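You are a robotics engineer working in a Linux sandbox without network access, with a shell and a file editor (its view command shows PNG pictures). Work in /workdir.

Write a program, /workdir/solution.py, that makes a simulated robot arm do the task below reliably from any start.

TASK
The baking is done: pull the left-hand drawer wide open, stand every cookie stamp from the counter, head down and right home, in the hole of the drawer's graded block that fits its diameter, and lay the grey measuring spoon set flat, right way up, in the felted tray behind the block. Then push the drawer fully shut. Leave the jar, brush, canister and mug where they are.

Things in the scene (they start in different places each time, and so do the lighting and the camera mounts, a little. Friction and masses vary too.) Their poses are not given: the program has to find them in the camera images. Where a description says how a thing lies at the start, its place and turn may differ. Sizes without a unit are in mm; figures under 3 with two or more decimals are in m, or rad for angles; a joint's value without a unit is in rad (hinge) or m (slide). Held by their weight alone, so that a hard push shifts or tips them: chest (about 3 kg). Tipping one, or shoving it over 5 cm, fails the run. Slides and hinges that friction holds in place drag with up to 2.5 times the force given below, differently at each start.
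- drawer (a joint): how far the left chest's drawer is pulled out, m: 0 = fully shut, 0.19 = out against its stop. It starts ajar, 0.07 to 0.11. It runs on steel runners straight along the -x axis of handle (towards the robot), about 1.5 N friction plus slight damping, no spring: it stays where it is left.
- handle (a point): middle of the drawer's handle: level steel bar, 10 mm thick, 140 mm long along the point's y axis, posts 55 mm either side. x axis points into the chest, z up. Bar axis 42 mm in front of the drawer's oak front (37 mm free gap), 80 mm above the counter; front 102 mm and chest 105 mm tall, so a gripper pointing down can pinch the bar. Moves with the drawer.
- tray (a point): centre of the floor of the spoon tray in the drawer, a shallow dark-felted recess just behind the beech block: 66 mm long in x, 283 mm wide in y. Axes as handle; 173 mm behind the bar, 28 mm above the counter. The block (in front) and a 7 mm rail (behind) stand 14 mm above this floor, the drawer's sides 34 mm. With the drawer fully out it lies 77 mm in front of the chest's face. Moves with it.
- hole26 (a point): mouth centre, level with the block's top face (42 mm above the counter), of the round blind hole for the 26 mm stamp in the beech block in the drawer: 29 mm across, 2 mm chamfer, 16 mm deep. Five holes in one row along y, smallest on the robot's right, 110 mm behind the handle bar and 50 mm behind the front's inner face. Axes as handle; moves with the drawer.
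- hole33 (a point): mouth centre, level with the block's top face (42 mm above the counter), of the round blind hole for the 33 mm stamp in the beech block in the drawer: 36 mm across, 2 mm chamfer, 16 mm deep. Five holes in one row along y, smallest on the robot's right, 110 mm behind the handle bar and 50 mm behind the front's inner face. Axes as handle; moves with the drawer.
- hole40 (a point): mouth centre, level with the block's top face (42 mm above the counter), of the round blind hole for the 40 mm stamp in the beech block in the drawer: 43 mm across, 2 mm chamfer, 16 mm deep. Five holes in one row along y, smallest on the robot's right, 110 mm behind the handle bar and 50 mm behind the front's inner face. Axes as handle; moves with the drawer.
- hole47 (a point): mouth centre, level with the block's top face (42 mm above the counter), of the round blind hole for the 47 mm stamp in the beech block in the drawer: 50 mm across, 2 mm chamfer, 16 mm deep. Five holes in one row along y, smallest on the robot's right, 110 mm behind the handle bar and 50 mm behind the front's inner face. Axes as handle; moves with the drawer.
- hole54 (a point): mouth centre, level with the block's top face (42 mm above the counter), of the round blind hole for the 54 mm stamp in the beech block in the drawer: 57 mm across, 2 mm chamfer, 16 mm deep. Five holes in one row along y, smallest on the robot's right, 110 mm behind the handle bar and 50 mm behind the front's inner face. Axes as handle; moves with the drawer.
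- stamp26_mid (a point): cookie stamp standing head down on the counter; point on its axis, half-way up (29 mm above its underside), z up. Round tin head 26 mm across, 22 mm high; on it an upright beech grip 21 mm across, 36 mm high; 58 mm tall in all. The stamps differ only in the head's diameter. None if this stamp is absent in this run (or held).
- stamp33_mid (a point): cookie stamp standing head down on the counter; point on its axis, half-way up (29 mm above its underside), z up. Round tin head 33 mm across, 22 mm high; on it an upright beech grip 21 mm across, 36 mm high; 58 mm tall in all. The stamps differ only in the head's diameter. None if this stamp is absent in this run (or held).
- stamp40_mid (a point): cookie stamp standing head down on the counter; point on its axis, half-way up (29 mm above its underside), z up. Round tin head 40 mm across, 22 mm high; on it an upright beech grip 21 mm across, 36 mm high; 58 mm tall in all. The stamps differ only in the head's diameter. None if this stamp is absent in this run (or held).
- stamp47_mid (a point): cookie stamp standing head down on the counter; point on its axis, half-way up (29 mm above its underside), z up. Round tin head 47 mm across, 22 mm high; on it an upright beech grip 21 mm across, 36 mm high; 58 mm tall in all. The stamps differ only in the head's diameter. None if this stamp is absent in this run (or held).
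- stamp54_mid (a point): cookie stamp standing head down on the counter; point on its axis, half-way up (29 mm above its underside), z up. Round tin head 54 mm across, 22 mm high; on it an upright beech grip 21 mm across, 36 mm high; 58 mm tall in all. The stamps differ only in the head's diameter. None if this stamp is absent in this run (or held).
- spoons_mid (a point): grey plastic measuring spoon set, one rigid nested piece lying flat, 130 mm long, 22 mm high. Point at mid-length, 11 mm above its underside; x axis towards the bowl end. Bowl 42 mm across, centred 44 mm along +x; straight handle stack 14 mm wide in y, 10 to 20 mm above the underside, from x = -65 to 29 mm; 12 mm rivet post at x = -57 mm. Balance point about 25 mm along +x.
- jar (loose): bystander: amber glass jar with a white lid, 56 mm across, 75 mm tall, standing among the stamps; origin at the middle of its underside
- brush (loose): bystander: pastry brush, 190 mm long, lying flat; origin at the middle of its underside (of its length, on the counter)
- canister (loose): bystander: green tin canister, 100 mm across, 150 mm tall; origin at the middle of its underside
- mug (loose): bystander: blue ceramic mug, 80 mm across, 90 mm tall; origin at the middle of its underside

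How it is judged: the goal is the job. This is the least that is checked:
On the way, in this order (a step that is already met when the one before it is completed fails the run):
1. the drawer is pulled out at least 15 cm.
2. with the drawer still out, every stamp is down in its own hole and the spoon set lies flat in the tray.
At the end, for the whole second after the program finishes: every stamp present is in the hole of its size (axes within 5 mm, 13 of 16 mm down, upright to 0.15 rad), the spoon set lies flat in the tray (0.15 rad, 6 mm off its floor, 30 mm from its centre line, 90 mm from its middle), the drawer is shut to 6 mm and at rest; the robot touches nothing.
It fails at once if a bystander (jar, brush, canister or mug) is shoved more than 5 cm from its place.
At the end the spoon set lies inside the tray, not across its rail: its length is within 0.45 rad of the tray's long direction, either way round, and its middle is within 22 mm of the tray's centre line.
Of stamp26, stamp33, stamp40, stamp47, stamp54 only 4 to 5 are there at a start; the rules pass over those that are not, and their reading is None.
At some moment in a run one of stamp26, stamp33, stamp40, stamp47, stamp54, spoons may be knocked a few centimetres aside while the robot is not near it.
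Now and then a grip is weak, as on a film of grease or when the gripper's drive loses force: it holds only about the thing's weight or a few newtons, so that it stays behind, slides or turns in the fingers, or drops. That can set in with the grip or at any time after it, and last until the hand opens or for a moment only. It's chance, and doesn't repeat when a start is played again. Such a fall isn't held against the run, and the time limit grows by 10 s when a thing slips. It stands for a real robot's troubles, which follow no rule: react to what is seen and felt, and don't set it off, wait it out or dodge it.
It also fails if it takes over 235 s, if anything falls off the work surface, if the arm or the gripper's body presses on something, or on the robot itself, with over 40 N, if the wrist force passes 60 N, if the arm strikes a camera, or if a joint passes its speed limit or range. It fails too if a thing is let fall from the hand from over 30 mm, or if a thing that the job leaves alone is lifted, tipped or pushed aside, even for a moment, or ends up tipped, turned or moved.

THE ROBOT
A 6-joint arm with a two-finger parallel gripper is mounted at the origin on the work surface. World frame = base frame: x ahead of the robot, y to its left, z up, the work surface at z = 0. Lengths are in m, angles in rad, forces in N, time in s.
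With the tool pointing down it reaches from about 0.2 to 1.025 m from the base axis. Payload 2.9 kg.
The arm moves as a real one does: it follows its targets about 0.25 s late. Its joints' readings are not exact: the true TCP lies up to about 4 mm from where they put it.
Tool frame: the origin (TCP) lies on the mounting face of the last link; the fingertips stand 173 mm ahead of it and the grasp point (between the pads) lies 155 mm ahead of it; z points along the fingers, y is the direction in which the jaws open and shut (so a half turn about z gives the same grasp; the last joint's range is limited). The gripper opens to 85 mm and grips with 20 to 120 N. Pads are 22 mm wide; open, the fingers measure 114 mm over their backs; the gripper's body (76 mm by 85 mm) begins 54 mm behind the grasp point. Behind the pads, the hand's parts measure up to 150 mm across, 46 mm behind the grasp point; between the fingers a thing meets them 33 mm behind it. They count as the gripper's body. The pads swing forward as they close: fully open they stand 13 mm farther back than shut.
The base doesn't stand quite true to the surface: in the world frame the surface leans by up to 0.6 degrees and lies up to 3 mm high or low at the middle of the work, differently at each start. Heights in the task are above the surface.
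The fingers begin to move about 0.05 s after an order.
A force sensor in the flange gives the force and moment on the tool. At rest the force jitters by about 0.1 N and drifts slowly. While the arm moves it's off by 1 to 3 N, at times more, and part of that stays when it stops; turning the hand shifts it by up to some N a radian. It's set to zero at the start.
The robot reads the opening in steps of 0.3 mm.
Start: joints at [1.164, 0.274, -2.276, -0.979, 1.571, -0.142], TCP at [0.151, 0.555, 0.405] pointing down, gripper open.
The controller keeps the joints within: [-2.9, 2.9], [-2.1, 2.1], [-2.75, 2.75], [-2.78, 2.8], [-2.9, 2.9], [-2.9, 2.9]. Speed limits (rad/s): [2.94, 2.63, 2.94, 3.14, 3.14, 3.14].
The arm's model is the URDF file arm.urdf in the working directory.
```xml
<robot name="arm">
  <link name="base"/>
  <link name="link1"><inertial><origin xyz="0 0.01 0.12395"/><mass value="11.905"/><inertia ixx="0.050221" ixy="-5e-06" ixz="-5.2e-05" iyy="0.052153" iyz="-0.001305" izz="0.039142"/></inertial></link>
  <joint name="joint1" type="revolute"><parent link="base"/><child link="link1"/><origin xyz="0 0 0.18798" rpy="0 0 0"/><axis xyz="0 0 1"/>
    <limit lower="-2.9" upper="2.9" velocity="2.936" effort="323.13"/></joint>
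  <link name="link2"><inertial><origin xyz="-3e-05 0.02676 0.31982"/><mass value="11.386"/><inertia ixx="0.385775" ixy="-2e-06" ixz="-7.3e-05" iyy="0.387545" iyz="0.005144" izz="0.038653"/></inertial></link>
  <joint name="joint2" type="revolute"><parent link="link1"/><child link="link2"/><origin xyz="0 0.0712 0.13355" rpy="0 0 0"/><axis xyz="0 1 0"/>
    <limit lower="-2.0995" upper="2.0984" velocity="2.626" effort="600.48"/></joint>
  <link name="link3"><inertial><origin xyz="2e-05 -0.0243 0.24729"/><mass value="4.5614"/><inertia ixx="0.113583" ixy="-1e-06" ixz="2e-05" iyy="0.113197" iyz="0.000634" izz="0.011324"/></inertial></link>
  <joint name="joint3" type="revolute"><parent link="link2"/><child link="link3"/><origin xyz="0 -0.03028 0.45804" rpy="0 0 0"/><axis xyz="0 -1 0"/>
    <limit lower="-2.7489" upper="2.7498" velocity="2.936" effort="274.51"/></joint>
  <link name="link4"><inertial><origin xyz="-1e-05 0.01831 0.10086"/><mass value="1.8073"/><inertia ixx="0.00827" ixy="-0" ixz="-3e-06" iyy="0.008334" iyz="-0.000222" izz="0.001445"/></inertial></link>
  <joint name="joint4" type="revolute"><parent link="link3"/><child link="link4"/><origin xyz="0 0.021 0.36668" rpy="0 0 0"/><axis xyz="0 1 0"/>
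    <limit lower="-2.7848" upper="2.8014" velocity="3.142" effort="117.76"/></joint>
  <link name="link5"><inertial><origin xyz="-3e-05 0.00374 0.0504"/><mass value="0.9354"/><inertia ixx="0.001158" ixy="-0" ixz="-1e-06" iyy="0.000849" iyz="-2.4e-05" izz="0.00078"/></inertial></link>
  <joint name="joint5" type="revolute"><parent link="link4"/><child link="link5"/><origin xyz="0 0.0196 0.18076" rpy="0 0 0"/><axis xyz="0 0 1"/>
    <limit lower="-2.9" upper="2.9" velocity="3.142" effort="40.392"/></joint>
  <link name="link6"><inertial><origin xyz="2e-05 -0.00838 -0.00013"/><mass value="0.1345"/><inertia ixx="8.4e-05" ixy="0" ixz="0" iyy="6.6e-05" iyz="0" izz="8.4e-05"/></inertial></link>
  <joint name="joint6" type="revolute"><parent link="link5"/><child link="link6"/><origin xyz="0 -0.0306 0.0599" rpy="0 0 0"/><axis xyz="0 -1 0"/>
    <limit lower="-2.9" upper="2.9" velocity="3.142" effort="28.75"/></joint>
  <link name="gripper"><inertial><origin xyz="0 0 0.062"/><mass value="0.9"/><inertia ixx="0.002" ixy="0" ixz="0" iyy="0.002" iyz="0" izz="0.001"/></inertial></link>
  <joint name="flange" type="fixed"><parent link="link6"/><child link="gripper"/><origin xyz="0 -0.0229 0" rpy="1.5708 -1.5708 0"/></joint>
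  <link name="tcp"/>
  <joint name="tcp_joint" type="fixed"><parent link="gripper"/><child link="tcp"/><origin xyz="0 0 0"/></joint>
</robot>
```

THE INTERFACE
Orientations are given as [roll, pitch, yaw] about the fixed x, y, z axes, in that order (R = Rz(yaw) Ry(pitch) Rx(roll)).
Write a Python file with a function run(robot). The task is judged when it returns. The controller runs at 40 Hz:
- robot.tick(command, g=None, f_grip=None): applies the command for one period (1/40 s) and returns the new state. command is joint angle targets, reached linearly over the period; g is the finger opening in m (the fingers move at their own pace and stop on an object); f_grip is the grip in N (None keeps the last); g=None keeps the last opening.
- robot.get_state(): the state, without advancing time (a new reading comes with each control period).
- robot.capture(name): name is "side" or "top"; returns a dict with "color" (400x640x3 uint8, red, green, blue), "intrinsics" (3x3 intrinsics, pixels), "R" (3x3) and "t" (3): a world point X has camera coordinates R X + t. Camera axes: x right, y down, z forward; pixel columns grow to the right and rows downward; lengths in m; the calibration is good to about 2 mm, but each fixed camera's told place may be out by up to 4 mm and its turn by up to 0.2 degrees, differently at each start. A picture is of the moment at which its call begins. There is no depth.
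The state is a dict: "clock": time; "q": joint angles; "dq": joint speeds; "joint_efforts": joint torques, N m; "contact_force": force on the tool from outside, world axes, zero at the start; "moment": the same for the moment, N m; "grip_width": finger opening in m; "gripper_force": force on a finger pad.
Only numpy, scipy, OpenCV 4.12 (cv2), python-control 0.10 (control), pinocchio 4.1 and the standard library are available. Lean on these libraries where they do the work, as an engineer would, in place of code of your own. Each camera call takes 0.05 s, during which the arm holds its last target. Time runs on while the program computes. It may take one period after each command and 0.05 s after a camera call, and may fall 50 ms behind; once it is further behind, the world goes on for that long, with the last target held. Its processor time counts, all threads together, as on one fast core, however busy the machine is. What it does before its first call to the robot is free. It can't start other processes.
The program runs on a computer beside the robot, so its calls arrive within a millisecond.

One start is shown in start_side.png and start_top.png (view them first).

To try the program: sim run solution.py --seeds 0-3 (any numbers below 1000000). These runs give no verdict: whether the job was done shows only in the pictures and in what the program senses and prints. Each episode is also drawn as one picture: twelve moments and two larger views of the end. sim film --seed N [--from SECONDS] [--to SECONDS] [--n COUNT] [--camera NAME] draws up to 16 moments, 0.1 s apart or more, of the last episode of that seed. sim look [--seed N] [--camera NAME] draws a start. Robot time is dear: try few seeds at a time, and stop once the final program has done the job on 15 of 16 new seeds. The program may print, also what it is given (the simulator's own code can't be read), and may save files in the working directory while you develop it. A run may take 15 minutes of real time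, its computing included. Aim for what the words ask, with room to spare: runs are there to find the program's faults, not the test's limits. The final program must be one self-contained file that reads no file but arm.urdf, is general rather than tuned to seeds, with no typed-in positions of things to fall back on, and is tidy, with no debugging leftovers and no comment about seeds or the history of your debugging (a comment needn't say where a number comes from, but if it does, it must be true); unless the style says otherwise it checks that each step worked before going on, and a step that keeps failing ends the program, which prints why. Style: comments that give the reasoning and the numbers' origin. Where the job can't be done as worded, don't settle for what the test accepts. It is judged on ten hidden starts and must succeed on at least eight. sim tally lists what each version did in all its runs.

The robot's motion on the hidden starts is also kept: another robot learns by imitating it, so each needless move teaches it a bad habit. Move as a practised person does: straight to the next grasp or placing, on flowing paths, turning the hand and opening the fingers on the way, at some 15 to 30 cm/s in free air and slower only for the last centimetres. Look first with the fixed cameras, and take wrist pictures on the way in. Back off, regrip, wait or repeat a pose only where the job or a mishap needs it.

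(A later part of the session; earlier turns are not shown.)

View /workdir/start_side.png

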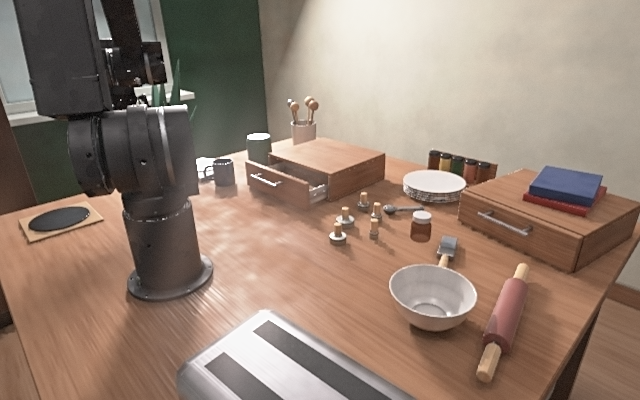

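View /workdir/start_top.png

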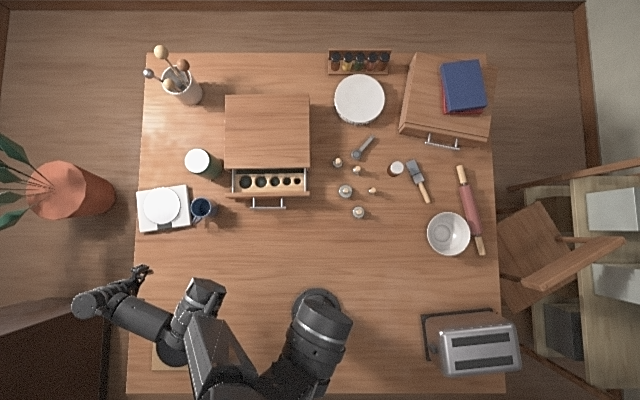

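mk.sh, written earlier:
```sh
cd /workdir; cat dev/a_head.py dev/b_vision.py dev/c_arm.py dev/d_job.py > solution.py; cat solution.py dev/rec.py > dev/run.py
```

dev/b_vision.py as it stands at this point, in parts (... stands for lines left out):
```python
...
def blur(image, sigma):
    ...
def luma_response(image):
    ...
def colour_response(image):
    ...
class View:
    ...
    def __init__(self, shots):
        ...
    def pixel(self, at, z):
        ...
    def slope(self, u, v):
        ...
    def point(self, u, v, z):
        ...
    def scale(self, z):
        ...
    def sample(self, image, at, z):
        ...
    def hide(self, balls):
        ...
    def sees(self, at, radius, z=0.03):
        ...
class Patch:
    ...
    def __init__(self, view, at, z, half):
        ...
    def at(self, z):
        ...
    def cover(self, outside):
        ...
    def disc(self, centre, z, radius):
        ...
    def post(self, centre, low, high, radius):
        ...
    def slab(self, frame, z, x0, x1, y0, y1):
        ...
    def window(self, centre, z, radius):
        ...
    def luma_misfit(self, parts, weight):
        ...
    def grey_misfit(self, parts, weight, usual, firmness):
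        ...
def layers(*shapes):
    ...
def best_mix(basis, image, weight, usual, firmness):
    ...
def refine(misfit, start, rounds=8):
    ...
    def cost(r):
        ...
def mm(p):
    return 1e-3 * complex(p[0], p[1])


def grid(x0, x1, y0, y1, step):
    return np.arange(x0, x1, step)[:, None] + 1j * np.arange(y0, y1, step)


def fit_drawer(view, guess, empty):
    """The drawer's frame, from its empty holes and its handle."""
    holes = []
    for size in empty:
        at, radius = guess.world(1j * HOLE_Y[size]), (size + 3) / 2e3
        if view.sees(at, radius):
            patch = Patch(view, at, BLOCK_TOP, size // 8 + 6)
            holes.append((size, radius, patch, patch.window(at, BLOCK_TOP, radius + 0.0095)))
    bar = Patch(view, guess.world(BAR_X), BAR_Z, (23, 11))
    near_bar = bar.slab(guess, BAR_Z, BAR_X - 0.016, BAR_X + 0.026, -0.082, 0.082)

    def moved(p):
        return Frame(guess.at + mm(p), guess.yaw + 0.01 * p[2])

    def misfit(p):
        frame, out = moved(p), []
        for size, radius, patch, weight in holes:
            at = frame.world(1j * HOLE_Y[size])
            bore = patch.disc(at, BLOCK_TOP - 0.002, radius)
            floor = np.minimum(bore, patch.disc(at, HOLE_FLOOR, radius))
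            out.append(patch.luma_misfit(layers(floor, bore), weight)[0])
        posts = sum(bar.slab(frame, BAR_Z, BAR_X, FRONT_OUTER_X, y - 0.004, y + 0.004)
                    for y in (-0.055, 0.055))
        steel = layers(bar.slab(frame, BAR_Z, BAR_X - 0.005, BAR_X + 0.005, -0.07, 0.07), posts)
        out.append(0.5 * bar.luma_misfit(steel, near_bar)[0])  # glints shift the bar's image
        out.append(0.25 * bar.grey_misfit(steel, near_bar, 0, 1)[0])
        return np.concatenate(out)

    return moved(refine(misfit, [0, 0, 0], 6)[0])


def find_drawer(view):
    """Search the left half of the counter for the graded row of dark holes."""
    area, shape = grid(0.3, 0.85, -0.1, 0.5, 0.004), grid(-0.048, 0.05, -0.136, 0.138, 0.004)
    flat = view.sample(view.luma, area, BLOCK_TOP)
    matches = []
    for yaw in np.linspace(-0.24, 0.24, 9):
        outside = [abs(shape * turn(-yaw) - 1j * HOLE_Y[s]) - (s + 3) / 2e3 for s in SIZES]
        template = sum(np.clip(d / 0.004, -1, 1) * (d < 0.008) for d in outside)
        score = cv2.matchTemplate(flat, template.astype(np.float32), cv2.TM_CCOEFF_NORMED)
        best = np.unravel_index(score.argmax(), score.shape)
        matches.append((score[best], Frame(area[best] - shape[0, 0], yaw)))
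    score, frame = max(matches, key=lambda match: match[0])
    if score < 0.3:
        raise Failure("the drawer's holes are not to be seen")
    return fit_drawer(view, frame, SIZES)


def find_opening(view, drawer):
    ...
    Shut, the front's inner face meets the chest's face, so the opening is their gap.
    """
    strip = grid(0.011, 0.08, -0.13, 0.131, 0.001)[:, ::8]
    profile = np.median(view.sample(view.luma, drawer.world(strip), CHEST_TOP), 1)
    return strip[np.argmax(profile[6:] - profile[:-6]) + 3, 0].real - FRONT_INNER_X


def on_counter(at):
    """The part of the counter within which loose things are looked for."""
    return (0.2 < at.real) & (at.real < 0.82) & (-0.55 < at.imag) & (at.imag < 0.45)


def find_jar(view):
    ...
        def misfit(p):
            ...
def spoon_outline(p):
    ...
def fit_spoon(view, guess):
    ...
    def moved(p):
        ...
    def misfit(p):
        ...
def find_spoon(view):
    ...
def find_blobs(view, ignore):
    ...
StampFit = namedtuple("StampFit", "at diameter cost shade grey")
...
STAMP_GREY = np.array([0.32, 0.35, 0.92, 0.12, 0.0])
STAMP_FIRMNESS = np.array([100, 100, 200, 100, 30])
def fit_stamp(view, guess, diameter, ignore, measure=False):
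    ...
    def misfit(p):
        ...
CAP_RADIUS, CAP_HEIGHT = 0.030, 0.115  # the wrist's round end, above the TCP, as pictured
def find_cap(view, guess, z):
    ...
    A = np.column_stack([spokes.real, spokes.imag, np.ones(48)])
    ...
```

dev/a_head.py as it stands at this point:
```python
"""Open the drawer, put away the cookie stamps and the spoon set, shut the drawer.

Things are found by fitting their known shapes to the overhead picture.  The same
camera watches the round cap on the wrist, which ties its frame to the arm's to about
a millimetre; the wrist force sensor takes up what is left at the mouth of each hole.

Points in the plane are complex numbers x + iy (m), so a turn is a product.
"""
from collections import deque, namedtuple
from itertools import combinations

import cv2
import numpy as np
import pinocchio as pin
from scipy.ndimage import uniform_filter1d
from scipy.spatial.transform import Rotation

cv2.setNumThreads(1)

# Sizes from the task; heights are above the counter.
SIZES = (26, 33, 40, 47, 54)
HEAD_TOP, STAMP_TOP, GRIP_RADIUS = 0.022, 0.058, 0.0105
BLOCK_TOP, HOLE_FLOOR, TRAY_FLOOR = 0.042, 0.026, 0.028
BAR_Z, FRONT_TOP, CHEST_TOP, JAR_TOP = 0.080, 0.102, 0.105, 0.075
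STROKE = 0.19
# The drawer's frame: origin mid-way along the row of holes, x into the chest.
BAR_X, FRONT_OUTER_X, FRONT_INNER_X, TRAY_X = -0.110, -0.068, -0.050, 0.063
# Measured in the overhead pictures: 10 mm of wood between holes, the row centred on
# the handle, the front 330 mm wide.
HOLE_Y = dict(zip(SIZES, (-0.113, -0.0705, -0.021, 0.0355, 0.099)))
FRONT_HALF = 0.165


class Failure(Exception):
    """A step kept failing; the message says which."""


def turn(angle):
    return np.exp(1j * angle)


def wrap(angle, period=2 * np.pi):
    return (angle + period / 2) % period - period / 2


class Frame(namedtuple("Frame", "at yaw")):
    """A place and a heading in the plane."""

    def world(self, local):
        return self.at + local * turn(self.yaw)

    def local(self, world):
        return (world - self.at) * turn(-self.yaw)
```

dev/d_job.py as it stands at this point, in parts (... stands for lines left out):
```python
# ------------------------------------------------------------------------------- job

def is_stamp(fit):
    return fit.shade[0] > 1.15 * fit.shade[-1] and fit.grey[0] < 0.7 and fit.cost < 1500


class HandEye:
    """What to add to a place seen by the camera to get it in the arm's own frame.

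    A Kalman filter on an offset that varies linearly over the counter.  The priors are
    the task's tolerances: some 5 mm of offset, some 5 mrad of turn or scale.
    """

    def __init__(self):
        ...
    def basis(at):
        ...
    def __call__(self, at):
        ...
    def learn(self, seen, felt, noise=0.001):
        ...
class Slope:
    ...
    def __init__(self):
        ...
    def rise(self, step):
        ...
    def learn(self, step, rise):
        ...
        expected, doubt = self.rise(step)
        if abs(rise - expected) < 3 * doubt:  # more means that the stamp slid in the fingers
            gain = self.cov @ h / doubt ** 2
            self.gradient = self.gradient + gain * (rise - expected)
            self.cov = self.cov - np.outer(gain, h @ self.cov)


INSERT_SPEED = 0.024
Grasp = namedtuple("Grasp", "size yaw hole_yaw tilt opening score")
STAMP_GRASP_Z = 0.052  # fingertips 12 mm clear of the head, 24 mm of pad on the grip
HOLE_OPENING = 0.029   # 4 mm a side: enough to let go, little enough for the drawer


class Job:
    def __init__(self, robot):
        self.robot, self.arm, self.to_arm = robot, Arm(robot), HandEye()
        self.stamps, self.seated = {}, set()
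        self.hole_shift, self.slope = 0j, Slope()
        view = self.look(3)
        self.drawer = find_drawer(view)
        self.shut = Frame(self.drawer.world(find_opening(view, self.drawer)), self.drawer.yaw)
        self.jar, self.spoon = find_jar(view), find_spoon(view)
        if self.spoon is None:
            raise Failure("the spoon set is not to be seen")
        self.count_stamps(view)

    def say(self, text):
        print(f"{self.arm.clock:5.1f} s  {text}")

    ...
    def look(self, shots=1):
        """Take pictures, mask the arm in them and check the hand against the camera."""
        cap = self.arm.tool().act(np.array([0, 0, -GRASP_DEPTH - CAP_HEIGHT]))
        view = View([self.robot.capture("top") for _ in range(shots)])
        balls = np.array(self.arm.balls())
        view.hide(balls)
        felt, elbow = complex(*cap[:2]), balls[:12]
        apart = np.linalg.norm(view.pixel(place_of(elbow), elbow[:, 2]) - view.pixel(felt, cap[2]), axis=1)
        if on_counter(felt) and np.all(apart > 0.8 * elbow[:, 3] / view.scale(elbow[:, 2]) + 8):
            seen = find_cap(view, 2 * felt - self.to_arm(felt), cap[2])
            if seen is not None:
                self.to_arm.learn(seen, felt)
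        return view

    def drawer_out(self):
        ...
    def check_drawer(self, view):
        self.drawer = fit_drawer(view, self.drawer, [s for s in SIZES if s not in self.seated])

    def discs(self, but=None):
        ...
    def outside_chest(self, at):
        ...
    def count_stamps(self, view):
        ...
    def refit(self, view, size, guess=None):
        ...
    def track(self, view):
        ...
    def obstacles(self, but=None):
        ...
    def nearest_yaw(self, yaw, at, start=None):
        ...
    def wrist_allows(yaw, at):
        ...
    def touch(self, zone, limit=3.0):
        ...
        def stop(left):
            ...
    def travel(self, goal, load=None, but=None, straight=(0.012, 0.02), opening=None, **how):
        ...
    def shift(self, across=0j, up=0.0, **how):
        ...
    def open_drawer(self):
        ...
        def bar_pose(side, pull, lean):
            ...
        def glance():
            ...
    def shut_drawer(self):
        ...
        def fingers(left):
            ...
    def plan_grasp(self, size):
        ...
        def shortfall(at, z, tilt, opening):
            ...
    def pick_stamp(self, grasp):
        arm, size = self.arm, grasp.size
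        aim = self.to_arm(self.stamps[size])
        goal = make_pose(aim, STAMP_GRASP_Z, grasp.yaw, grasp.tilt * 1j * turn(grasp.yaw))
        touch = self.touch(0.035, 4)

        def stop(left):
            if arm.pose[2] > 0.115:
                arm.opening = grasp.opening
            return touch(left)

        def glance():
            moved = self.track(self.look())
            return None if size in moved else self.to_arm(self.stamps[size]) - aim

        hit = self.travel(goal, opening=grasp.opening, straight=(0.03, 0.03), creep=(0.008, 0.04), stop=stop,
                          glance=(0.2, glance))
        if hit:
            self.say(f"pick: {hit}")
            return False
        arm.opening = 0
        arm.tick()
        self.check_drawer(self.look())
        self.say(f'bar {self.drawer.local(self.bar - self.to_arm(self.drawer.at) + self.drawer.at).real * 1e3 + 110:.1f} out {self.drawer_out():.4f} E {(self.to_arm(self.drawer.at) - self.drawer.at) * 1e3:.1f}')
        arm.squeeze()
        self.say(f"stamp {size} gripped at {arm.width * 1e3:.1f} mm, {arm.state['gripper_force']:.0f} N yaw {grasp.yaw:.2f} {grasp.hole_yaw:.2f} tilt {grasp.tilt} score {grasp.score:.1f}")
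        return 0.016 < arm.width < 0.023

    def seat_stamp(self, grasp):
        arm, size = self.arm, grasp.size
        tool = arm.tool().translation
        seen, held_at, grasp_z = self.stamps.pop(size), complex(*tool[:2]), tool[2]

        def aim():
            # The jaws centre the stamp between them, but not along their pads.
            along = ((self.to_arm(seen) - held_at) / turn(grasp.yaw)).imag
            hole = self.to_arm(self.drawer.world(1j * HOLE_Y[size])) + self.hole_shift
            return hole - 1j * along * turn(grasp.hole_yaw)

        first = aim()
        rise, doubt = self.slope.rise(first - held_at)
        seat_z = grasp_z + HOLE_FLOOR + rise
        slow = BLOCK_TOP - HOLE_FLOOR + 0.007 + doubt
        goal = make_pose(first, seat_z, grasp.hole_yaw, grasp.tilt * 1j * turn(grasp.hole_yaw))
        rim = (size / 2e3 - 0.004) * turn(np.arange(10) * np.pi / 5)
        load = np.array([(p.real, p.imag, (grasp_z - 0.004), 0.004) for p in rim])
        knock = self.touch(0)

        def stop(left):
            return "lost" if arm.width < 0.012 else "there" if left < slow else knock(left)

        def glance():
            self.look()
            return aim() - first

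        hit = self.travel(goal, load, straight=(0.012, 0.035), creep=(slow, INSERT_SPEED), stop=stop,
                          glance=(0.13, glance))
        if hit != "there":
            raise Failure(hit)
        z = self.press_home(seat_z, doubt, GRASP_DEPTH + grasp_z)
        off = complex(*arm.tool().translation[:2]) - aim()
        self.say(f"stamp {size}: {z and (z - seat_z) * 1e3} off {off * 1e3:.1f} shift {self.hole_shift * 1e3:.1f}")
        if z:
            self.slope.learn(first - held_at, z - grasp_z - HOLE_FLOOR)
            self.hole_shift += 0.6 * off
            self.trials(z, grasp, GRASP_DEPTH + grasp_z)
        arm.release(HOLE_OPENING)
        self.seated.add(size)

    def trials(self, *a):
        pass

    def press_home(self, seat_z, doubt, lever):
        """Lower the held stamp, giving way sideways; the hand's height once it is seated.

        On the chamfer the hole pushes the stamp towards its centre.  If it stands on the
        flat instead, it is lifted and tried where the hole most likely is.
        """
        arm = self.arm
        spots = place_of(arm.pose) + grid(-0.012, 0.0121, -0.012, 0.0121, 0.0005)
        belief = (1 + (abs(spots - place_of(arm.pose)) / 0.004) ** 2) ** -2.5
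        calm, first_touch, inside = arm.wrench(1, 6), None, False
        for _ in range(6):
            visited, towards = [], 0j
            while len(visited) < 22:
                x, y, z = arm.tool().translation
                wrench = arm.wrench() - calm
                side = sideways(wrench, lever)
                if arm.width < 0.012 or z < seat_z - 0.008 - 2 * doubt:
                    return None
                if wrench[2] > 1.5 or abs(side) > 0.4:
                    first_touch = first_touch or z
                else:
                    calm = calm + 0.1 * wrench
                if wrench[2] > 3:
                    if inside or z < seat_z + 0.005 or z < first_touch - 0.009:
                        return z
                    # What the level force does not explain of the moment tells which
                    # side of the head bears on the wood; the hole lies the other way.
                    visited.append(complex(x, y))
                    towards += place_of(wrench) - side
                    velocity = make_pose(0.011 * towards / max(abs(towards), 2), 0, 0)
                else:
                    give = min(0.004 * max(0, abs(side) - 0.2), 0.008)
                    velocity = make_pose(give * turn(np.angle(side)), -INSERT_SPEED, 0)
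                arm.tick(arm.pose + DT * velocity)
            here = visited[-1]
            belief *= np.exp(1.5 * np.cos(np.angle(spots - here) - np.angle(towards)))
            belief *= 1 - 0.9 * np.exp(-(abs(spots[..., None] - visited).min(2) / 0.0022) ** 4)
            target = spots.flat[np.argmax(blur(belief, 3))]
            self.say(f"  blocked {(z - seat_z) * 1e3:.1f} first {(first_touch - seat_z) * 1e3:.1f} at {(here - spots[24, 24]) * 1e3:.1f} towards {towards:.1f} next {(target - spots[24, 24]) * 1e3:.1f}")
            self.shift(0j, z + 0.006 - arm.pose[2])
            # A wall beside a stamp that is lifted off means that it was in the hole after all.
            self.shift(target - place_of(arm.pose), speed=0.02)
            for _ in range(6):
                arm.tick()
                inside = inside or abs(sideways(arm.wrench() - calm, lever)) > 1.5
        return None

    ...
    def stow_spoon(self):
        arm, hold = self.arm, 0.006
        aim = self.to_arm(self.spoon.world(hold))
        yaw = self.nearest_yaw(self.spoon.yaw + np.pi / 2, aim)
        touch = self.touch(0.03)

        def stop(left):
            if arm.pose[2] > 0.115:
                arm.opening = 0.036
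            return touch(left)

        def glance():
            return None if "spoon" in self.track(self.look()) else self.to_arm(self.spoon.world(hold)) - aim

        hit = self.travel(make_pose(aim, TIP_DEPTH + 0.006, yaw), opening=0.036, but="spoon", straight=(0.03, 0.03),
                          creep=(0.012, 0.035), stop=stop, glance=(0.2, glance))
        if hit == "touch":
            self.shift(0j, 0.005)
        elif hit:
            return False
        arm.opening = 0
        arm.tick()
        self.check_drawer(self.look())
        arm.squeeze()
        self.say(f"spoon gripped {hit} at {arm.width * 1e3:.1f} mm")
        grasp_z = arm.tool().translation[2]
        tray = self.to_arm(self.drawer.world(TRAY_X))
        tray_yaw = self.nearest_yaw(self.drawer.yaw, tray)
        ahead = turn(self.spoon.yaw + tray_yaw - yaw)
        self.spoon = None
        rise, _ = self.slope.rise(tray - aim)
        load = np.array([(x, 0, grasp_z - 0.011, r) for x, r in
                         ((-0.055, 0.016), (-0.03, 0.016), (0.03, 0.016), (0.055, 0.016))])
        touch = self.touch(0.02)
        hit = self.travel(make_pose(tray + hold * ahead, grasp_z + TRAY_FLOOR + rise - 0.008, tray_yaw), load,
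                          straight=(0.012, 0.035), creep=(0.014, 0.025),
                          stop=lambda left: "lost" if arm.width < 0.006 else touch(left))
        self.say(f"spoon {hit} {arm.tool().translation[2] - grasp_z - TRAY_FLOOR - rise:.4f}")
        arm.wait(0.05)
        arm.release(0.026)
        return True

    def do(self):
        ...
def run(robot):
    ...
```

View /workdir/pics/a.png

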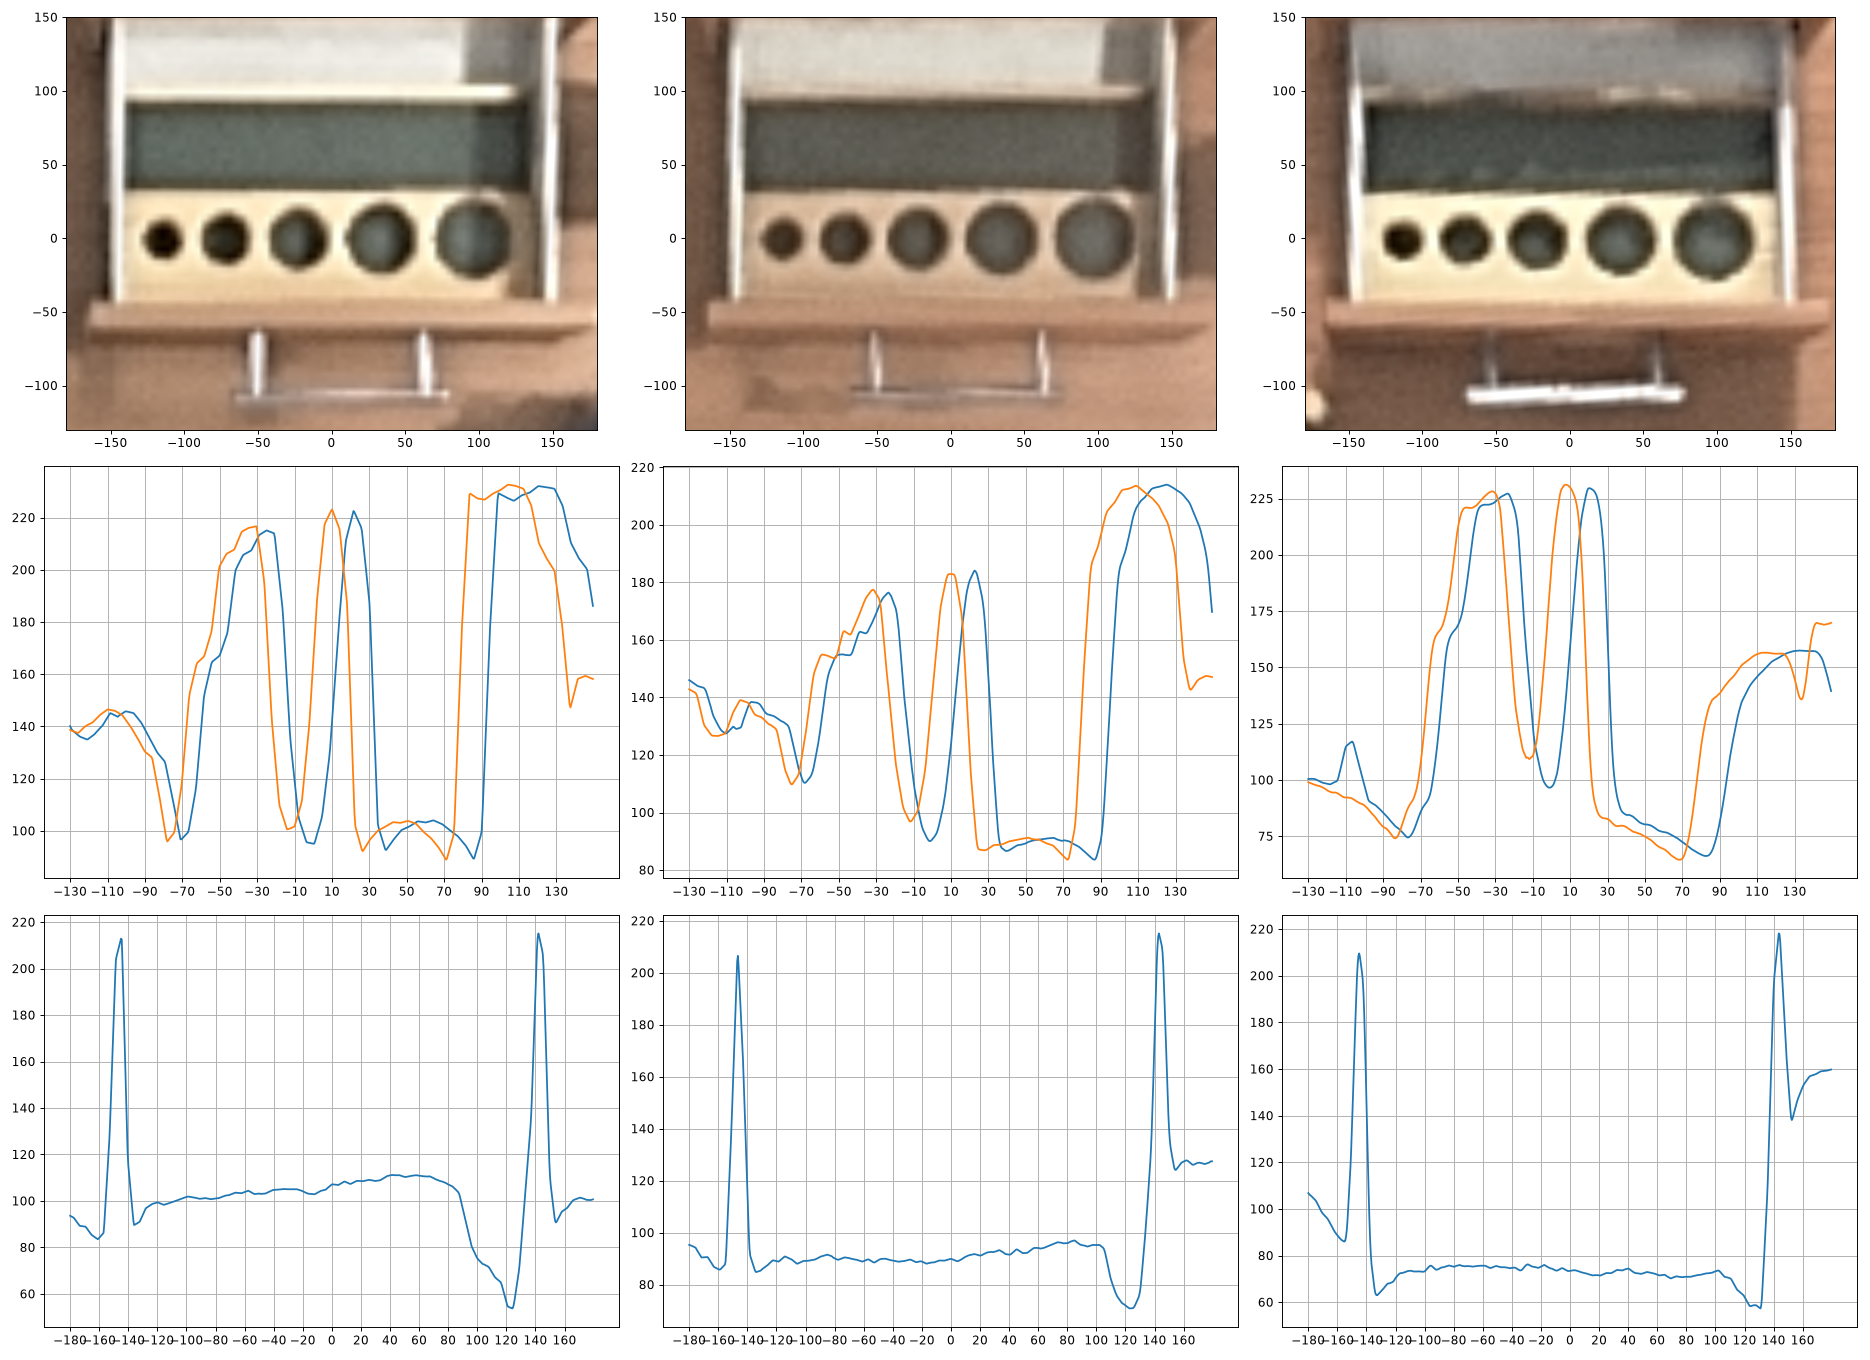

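```bash
cd /workdir; python3 - <<'E'
s=open('dev/b_vision.py').read()
s=s.replace('''def fit_drawer(view, guess, empty):
    """The drawer's frame, from its empty holes and its handle."""
    holes = []
    for size in empty:
        at, radius = guess.world(1j * HOLE_Y[size]), (size + 3) / 2e3
        if view.sees(at, radius):
            patch = Patch(view, at, BLOCK_TOP, size // 8 + 6)
            holes.append((size, radius, patch, patch.window(at, BLOCK_TOP, radius + 0.0095)))
''','''def fit_drawer(view, guess):
    """The ajar drawer's frame, from its holes and its handle."""
    holes = []
    for size in SIZES:
        at, radius = guess.world(1j * HOLE_Y[size]), (size + 3) / 2e3
        patch = Patch(view, at, BLOCK_TOP, size // 8 + 6)
        holes.append((size, radius, patch, patch.window(at, BLOCK_TOP, radius + 0.0095)))
''').replace("fit_drawer(view, frame, SIZES)","fit_drawer(view, frame)")
s=s.replace("def on_counter(",'''def track_drawer(view, guess):
    """The open drawer's frame from its straight edges; None if too few are in sight.

    These are the white tops of its sides and the block's edge against the felt, which
    shadows disturb less than they do the holes; their places are as pictured.
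    """
    across, along = np.arange(-0.014, 0.0141, 0.00025), np.linspace(-0.01, 0.01, 6)[:, None]
    sides = [(complex(x, y), 1j) for x in np.arange(-0.025, 0.1, 0.022) for y in (-0.145, 0.145)]
    edge = [(complex(0.0315, y), 1) for y in np.arange(-0.125, 0.08, 0.022)]
    rows, offsets = [], []
    for at, normal in sides + edge:
        z = SIDE_TOP if normal == 1j else BLOCK_TOP
        points = guess.world(at + normal * (across + 1j * along))
        if view.sample(view.hidden, points, z).any():
            continue
        profile = view.sample(view.luma, points, z).mean(0)
        if normal == 1j:
            ridge = 2 * profile - np.roll(profile, 20) - np.roll(profile, -20)
        else:
            ridge = 2 * (np.roll(profile, 12) - np.roll(profile, -12))
        ridge = gaussian_filter1d(ridge, 6)[20:-20]
        if ridge.max() > 35 and 0 < ridge.argmax() < len(ridge) - 1:
            rows.append([normal.real, normal.imag, (1j * at / normal).real])
            offsets.append(across[20 + ridge.argmax()])
    A, b = np.reshape(rows, (-1, 3)), np.array(offsets)
    step, prior = np.zeros(3), np.diag([0.1, 0.3, 0.05]) ** 2
    for tolerance in (0.006, 0.003, 0.0015, 0.001):
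        trust = 1 / (1 + ((A @ step - b) / tolerance) ** 2) ** 2
        step = np.linalg.solve((A.T * trust) @ A + prior, A.T @ (trust * b))
    if min(trust @ A[:, :2]) < 2:
        return None
    return Frame(guess.world(complex(*step[:2])), guess.yaw + step[2])


def on_counter(''')
open('dev/b_vision.py','w').write(s)
s=open('dev/a_head.py').read()
s=s.replace("import uniform_filter1d","import gaussian_filter1d, uniform_filter1d").replace("BLOCK_TOP, HOLE_FLOOR, TRAY_FLOOR = 0.042, 0.026, 0.028","BLOCK_TOP, HOLE_FLOOR, TRAY_FLOOR, SIDE_TOP = 0.042, 0.026, 0.028, 0.062")
open('dev/a_head.py','w').write(s)

s=open('dev/d_job.py').read()
a=s.index("class HandEye:"); b=s.index("INSERT_SPEED =")
s=s[:a]+'''class Estimate:
    """A Kalman filter for constants that are measured linearly."""

    def __init__(self, spreads):
        self.mean, self.cov = np.zeros(len(spreads)), np.diag(spreads) ** 2

    def doubt(self, row):
        return np.sqrt(row @ self.cov @ row)

    def learn(self, row, surprise, noise):
        gain = self.cov @ row / (self.doubt(row) ** 2 + noise ** 2)
        self.mean = self.mean + gain * surprise
        self.cov = self.cov - np.outer(gain, row @ self.cov)


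def parts(z):
    return np.array([z.real, z.imag])


class HandEye:
    """Turns a place seen by the camera into the arm's own frame.

    The wrist's cap shows an offset that varies linearly over the counter (the task's
    tolerances allow some 5 mm and 4 mm/m).  The fingertips differ from the cap by a
    little more, part of which turns with the base; each seated stamp shows that.
    """

    def __init__(self):
        self.cap = Estimate([0.005, 0.004, 0.004] * 2)
        self.tip = Estimate([0.001] * 4)

    @staticmethod
    def cap_basis(at):
        return np.outer([1, 1j], [1, at.real - 0.5, at.imag]).ravel()

    @staticmethod
    def tip_basis(at):
        return np.outer([1, 1j], [1, at / abs(at)]).ravel()

    def cap_offset(self, at):
        return self.cap_basis(at) @ self.cap.mean

    def __call__(self, at):
        return at + self.cap_offset(at) + self.tip_basis(at) @ self.tip.mean

    def learn_cap(self, seen, felt):
        for row, surprise in zip(parts(self.cap_basis(seen)), parts(felt - seen - self.cap_offset(seen))):
            self.cap.learn(row, surprise, 0.001)

    def learn_seat(self, stamp, pads, hole, pads_at_hole, miss):
        """`miss` is where the hand ended less where it aimed; `pads` are unit vectors
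        along the pads, in which direction an error at the stamp was carried along."""
        rows = self.tip_basis(hole) / pads_at_hole - (self.tip_basis(stamp) / pads).real
        start = self.tip.mean
        for row, surprise, noise in zip(parts(rows), parts(miss / pads_at_hole), (0.0015, 0.001)):
            self.tip.learn(row, surprise - row @ (self.tip.mean - start), noise)


'''+s[b:]
s=s.replace("self.hole_shift, self.slope = 0j, Slope()","self.slope = Estimate([0.008, 0.008])  # the counter's lean, from 0.6 degrees and the joints' errors")
s=s.replace("find_cap(view, 2 * felt - self.to_arm(felt), cap[2])","find_cap(view, felt - self.to_arm.cap_offset(felt), cap[2])").replace("self.to_arm.learn(seen","self.to_arm.learn_cap(seen")
s=s.replace("        self.drawer = fit_drawer(view, self.drawer, [s for s in SIZES if s not in self.seated])","        d = track_drawer(view, self.drawer)\n        self.note += ' drawer ' + (f'{self.drawer.local(d.at) * 1e3:.1f} {d.yaw - self.drawer.yaw:.3f}' if d else 'unseen')\n        self.drawer = d or self.drawer")
s=s.replace("        self.stamps, self.seated = {}, set()","        self.stamps, self.seated, self.note = {}, set(), ''")
s=s.replace("""        print(f"{self.arm.clock:5.1f} s  {text}")""","""        print(f"{self.arm.clock:5.1f} s  {text}", self.note); self.note = ''""")
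s=s.replace(" + self.hole_shift\n","\n")
s=s.replace("rise, doubt = self.slope.rise(first - held_at)","step = parts(first - held_at)\n        rise, doubt = step @ self.slope.mean, self.slope.doubt(step)\n        foot = arm.tool().actInv(np.array([*parts(held_at + 1j * turn(grasp.yaw) * ((self.to_arm(seen) - held_at) / turn(grasp.yaw)).imag), 0]))")
s=s.replace("rise, _ = self.slope.rise(tray - aim)","rise = parts(tray - aim) @ self.slope.mean")
s=s.replace("self.press_home(seat_z, doubt, GRASP_DEPTH + grasp_z)","self.press_home(seat_z, doubt, foot)").replace(" shift {self.hole_shift * 1e3:.1f}"," bias {self.to_arm.tip_basis(first) @ self.to_arm.tip.mean * 1e3:.1f} pressed {self.pressed}")
s=s.replace('''            self.slope.learn(first - held_at, z - grasp_z - HOLE_FLOOR)
            self.hole_shift += 0.6 * off
            self.trials(z, grasp, GRASP_DEPTH + grasp_z)''','''            self.slope.learn(step, z - seat_z, 0.001)
            self.to_arm.learn_seat(seen, 1j * turn(grasp.yaw), first, 1j * turn(grasp.hole_yaw), off)
            self.trials(z, grasp, foot)''')
s=s.replace("def press_home(self, seat_z, doubt, lever):","def press_home(self, seat_z, doubt, foot):")
s=s.replace("        calm, first_touch, inside = arm.wrench(1, 6), None, False\n","        calm, first_touch, inside = arm.wrench(1, 6), None, False\n        lever = arm.tool().rotation @ (foot + [0, 0, GRASP_DEPTH])  # sensor to the stamp's foot\n        self.pressed = 0\n")
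s=s.replace("side = sideways(wrench, lever)","side = sideways(wrench)").replace("arm.wrench() - calm, lever)","arm.wrench() - calm)")
s=s.replace("while len(visited) < 22:","while len(visited) < 28:")
s=s.replace('''                    towards += place_of(wrench) - side
                    velocity = make_pose(0.011 * towards / max(abs(towards), 2), 0, 0)
''','''                    self.pressed += 1
                    wrench[3:] -= np.cross(lever, wrench[:3])
                    towards -= sideways(wrench)
                    speed = 0.008 * (2 < len(visited) < 22)
                    velocity = make_pose(speed * turn(np.angle(towards)), 0, 0)
''')
s=s.replace("self.shift(0j, z + 0.006 - arm.pose[2])","self.shift(0j, max(first_touch + 0.003, z + 0.005) - arm.pose[2])")
s=s.replace('''            moved = self.track(self.look())
''','''            view = self.look()
            self.check_drawer(view)
            moved = self.track(view)
''')
s=s.replace("""        self.say(f'bar {self.drawer.local(self.bar - self.to_arm(self.drawer.at) + self.drawer.at).real * 1e3 + 110:.1f} out {self.drawer_out():.4f} E {(self.to_arm(self.drawer.at) - self.drawer.at) * 1e3:.1f}')""","""        if not self.seated: self.say(f'bar {((self.bar - self.to_arm(self.drawer.world(BAR_X))) / turn(self.drawer.yaw)).real * 1e3:.1f} out {self.drawer_out():.4f} E {(self.to_arm(self.drawer.at) - self.drawer.at) * 1e3:.1f}')""")
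s=s.replace('''        if hit != "there":
            raise Failure(hit)''','''        if hit != "there":
            arm.wait(0.6); self.robot.capture("side"); self.look()
            self.travel(make_pose(0.45 + 0.35j if arm.pose[1] < 0 else 0.45 - 0.35j, 0.22, arm.pose[3] + (0.5 if arm.pose[1] < 0 else -0.5)))
            self.robot.capture("side"); self.look()
            raise Failure(hit)''')
open('dev/d_job.py','w').write(s)
E
sh dev/mk.sh; sim run dev/run.py --seeds 3-6
```

```text
seed 3: ran (44.58 s, 0.31 s of it while the program computed)
  peaks (forces smoothed over 0.04 s; joint_speed as a share of its limit): {'wrist_N': 19.26, 'joint_speed': 0.52}
  printed:
      0.0 s  stamps (26, 40, 47, 54), measured [23.  40.9 47.  55.2] mm 
      4.9 s  drawer drawn to 0.186 m, lean 0.00 side 0 False 
      7.6 s  bar -2.1 out 0.1841 E -0.9+1.6j  drawer 1.9-1.4j 0.000 drawer -0.0-0.0j 0.000
      7.9 s  stamp 54 gripped at 19.2 mm, 39 N yaw 0.01 0.80 tilt -0.06 score 0.9 
     11.9 s  stamp 54: 2.1298775898997144 off 0.1+0.3j bias 0.0+0.0j pressed 0 
     16.3 s  stamp 47 gripped at 19.2 mm, 39 N yaw -1.03 -1.03 tilt 0 score 0.9  drawer 0.8+0.1j -0.004 drawer 0.1+0.0j -0.001
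     20.7 s  stamp 47: 0.4043066193065298 off -0.1-0.1j bias 0.1+0.1j pressed 0 
     23.4 s  stamp 40 gripped at 19.5 mm, 40 N yaw -1.03 -1.03 tilt 0 score 0.0  drawer 0.9-0.3j 0.002 drawer -0.6+0.1j 0.001
     26.6 s  stamp 40: 6.390076149925123 off -1.4+0.9j bias 0.1+0.1j pressed 19 
     29.7 s  stamp 26 gripped at 19.2 mm, 39 N yaw -0.77 -0.51 tilt 0 score 2.2  drawer -0.0+0.3j -0.004 drawer 0.1+0.0j -0.001
     32.7 s  stamp 26: -0.6474697032489707 off 0.4-0.4j bias -0.2+0.6j pressed 0 
     32.8 s  moved: {'spoon'} 
     35.3 s  spoon gripped False at 12.9 mm  drawer 1.0-0.4j 0.005
     38.0 s  spoon touch -0.0020 
     42.8 s  shut touch 
    rec 545472
seed 4: ran (35.38 s, 0.53 s of it while the program computed)
  peaks (forces smoothed over 0.04 s; joint_speed as a share of its limit): {'wrist_N': 11.7, 'joint_speed': 0.51}
  printed:
      0.0 s  stamps (33, 40, 47, 54), measured [30.8 41.9 48.7 55. ] mm 
      5.2 s  drawer drawn to 0.186 m, lean 0.00 side 0 False 
      8.2 s  bar -0.5 out 0.1865 E 0.8+1.4j  drawer -0.5-0.9j -0.005 drawer 0.0+0.1j -0.000
      8.4 s  stamp 54 gripped at 19.5 mm, 40 N yaw -0.05 0.73 tilt 0 score 0.5 
     12.9 s  stamp 54: -1.4772034157817249 off -0.7-2.7j bias 0.0+0.0j pressed 13 
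     16.4 s  stamp 47 gripped at 19.5 mm, 41 N yaw 0.21 0.73 tilt 0 score 0.6  drawer 0.4+0.0j 0.000 drawer -0.0+0.0j -0.001
     20.1 s  stamp 47: -0.6141197927621161 off -0.5+0.3j bias -1.0-1.1j pressed 0 
     22.9 s  stamp 40 gripped at 19.5 mm, 41 N yaw 0.47 0.73 tilt -0.06 score 0.7  drawer -0.0-0.4j -0.004 drawer 0.1-0.0j 0.003
     26.0 s  stamp 40: -0.5823275051223958 off -0.3+0.1j bias -1.1-1.0j pressed 0 
     29.5 s  stamp 33 gripped at 19.5 mm, 41 N yaw -0.05 0.73 tilt 0 score 0.9  drawer -0.0+0.5j 0.000 drawer -0.0-0.0j 0.000
    Stopped: lost
    rec 805755
seed 5: ran (45.29 s, 0.19 s of it while the program computed)
  peaks (forces smoothed over 0.04 s; joint_speed as a share of its limit): {'wrist_N': 13.84, 'joint_speed': 0.44}
  printed:
      0.0 s  stamps (26, 33, 47, 54), measured [23.5 33.7 48.7 56.6] mm 
      5.1 s  drawer drawn to 0.186 m, lean 0.00 side 0 False 
      8.2 s  bar -2.0 out 0.1847 E 0.2-0.5j  drawer 1.3-0.2j -0.000 drawer 0.0-0.1j -0.000
      8.5 s  stamp 54 gripped at 19.2 mm, 39 N yaw -0.03 0.76 tilt 0 score 0.5 
     12.6 s    blocked 20.9 first 24.5 at -3.6-0.7j towards -32.7-8.1j next -6.0-1.5j 
     14.7 s  stamp 54: 9.238095456145873 off -7.0+1.9j bias 0.0+0.0j pressed 52 
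     17.5 s  stamp 47 gripped at 19.5 mm, 39 N yaw 0.50 0.76 tilt 0 score 0.4  drawer unseen drawer -0.9-0.3j -0.001
     20.4 s  stamp 47: -1.8665936232056535 off -0.8-0.2j bias -2.5-1.4j pressed 0 
     23.5 s  stamp 33 gripped at 19.5 mm, 40 N yaw 0.23 0.76 tilt 0 score 0.6  drawer 0.1-0.1j 0.004 drawer 0.1+0.2j 0.002
     26.6 s    blocked 11.2 first 14.0 at -3.5+0.5j towards -11.9+13.6j next -3.0+3.5j 
     28.1 s  stamp 33: -1.618618677172376 off -1.9+3.4j bias -2.7-1.5j pressed 28 
     30.5 s  stamp 26 gripped at 19.5 mm, 40 N yaw 0.50 0.50 tilt 0 score 2.1  drawer -0.3-0.1j -0.004 drawer 0.2-0.1j 0.004
     33.1 s  stamp 26: -0.8147983467887143 off -1.4+2.0j bias -2.7-1.2j pressed 0 
     36.6 s  spoon gripped False at 12.6 mm  drawer 0.2+0.0j 0.002
     39.1 s  spoon touch 0.0027 
     43.5 s  shut touch 
    rec 571364
seed 6: ran (43.09 s, 0.44 s of it while the program computed)
  peaks (forces smoothed over 0.04 s; joint_speed as a share of its limit): {'wrist_N': 11.69, 'joint_speed': 0.41}
  printed:
      0.0 s  stamps (26, 33, 40, 47, 54), measured [26.1 34.  39.5 47.2 54.9] mm 
      4.9 s  drawer drawn to 0.186 m, lean 0.14 side 0.03 False 
      8.6 s  bar 4.3 out 0.1882 E 1.8+0.1j  drawer -2.2-0.2j -0.003 drawer -0.0+0.0j -0.001
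      8.8 s  stamp 54 gripped at 19.5 mm, 40 N yaw -0.01 0.78 tilt 0 score 0.5 
     13.6 s  stamp 54: 1.4106806408913375 off -0.6-1.1j bias 0.0+0.0j pressed 7 
     17.7 s  stamp 47 gripped at 19.5 mm, 39 N yaw -0.01 0.78 tilt 0 score 0.9  drawer 0.5+0.0j 0.001 drawer 0.1-0.0j -0.001
     22.0 s  stamp 47: 1.1606621197112477 off -0.0-0.0j bias -0.6-0.6j pressed 0 
     22.1 s  moved: {26} 
     24.8 s  stamp 40 gripped at 19.5 mm, 40 N yaw 0.51 0.78 tilt 0 score 0.4  drawer 0.2-0.1j -0.001 drawer 0.2+0.0j 0.002
     28.0 s  stamp 40: 0.7252699230364396 off 0.1+0.1j bias -0.6-0.5j pressed 0 
     31.4 s  stamp 33 gripped at 19.5 mm, 40 N yaw -0.01 0.78 tilt 0 score 1.0  drawer -0.0+0.1j -0.000 drawer 0.0+0.0j -0.000
     34.9 s  stamp 33: -0.18908398381535518 off -0.4-0.0j bias -0.6-0.5j pressed 0 
     37.8 s  stamp 26 gripped at 19.5 mm, 39 N yaw 0.25 0.51 tilt 0 score 2.5  drawer 0.0-0.0j -0.000 drawer -0.1+0.1j -0.000
    Stopped: knock
    rec 984838
seed 3 drawn, picture: /workdir/pics/film_35_3.png
seed 4 drawn, picture: /workdir/pics/film_35_4.png
seed 5 drawn, picture: /workdir/pics/film_35_5.png
seed 6 drawn, picture: /workdir/pics/film_35_6.png
4 run
```

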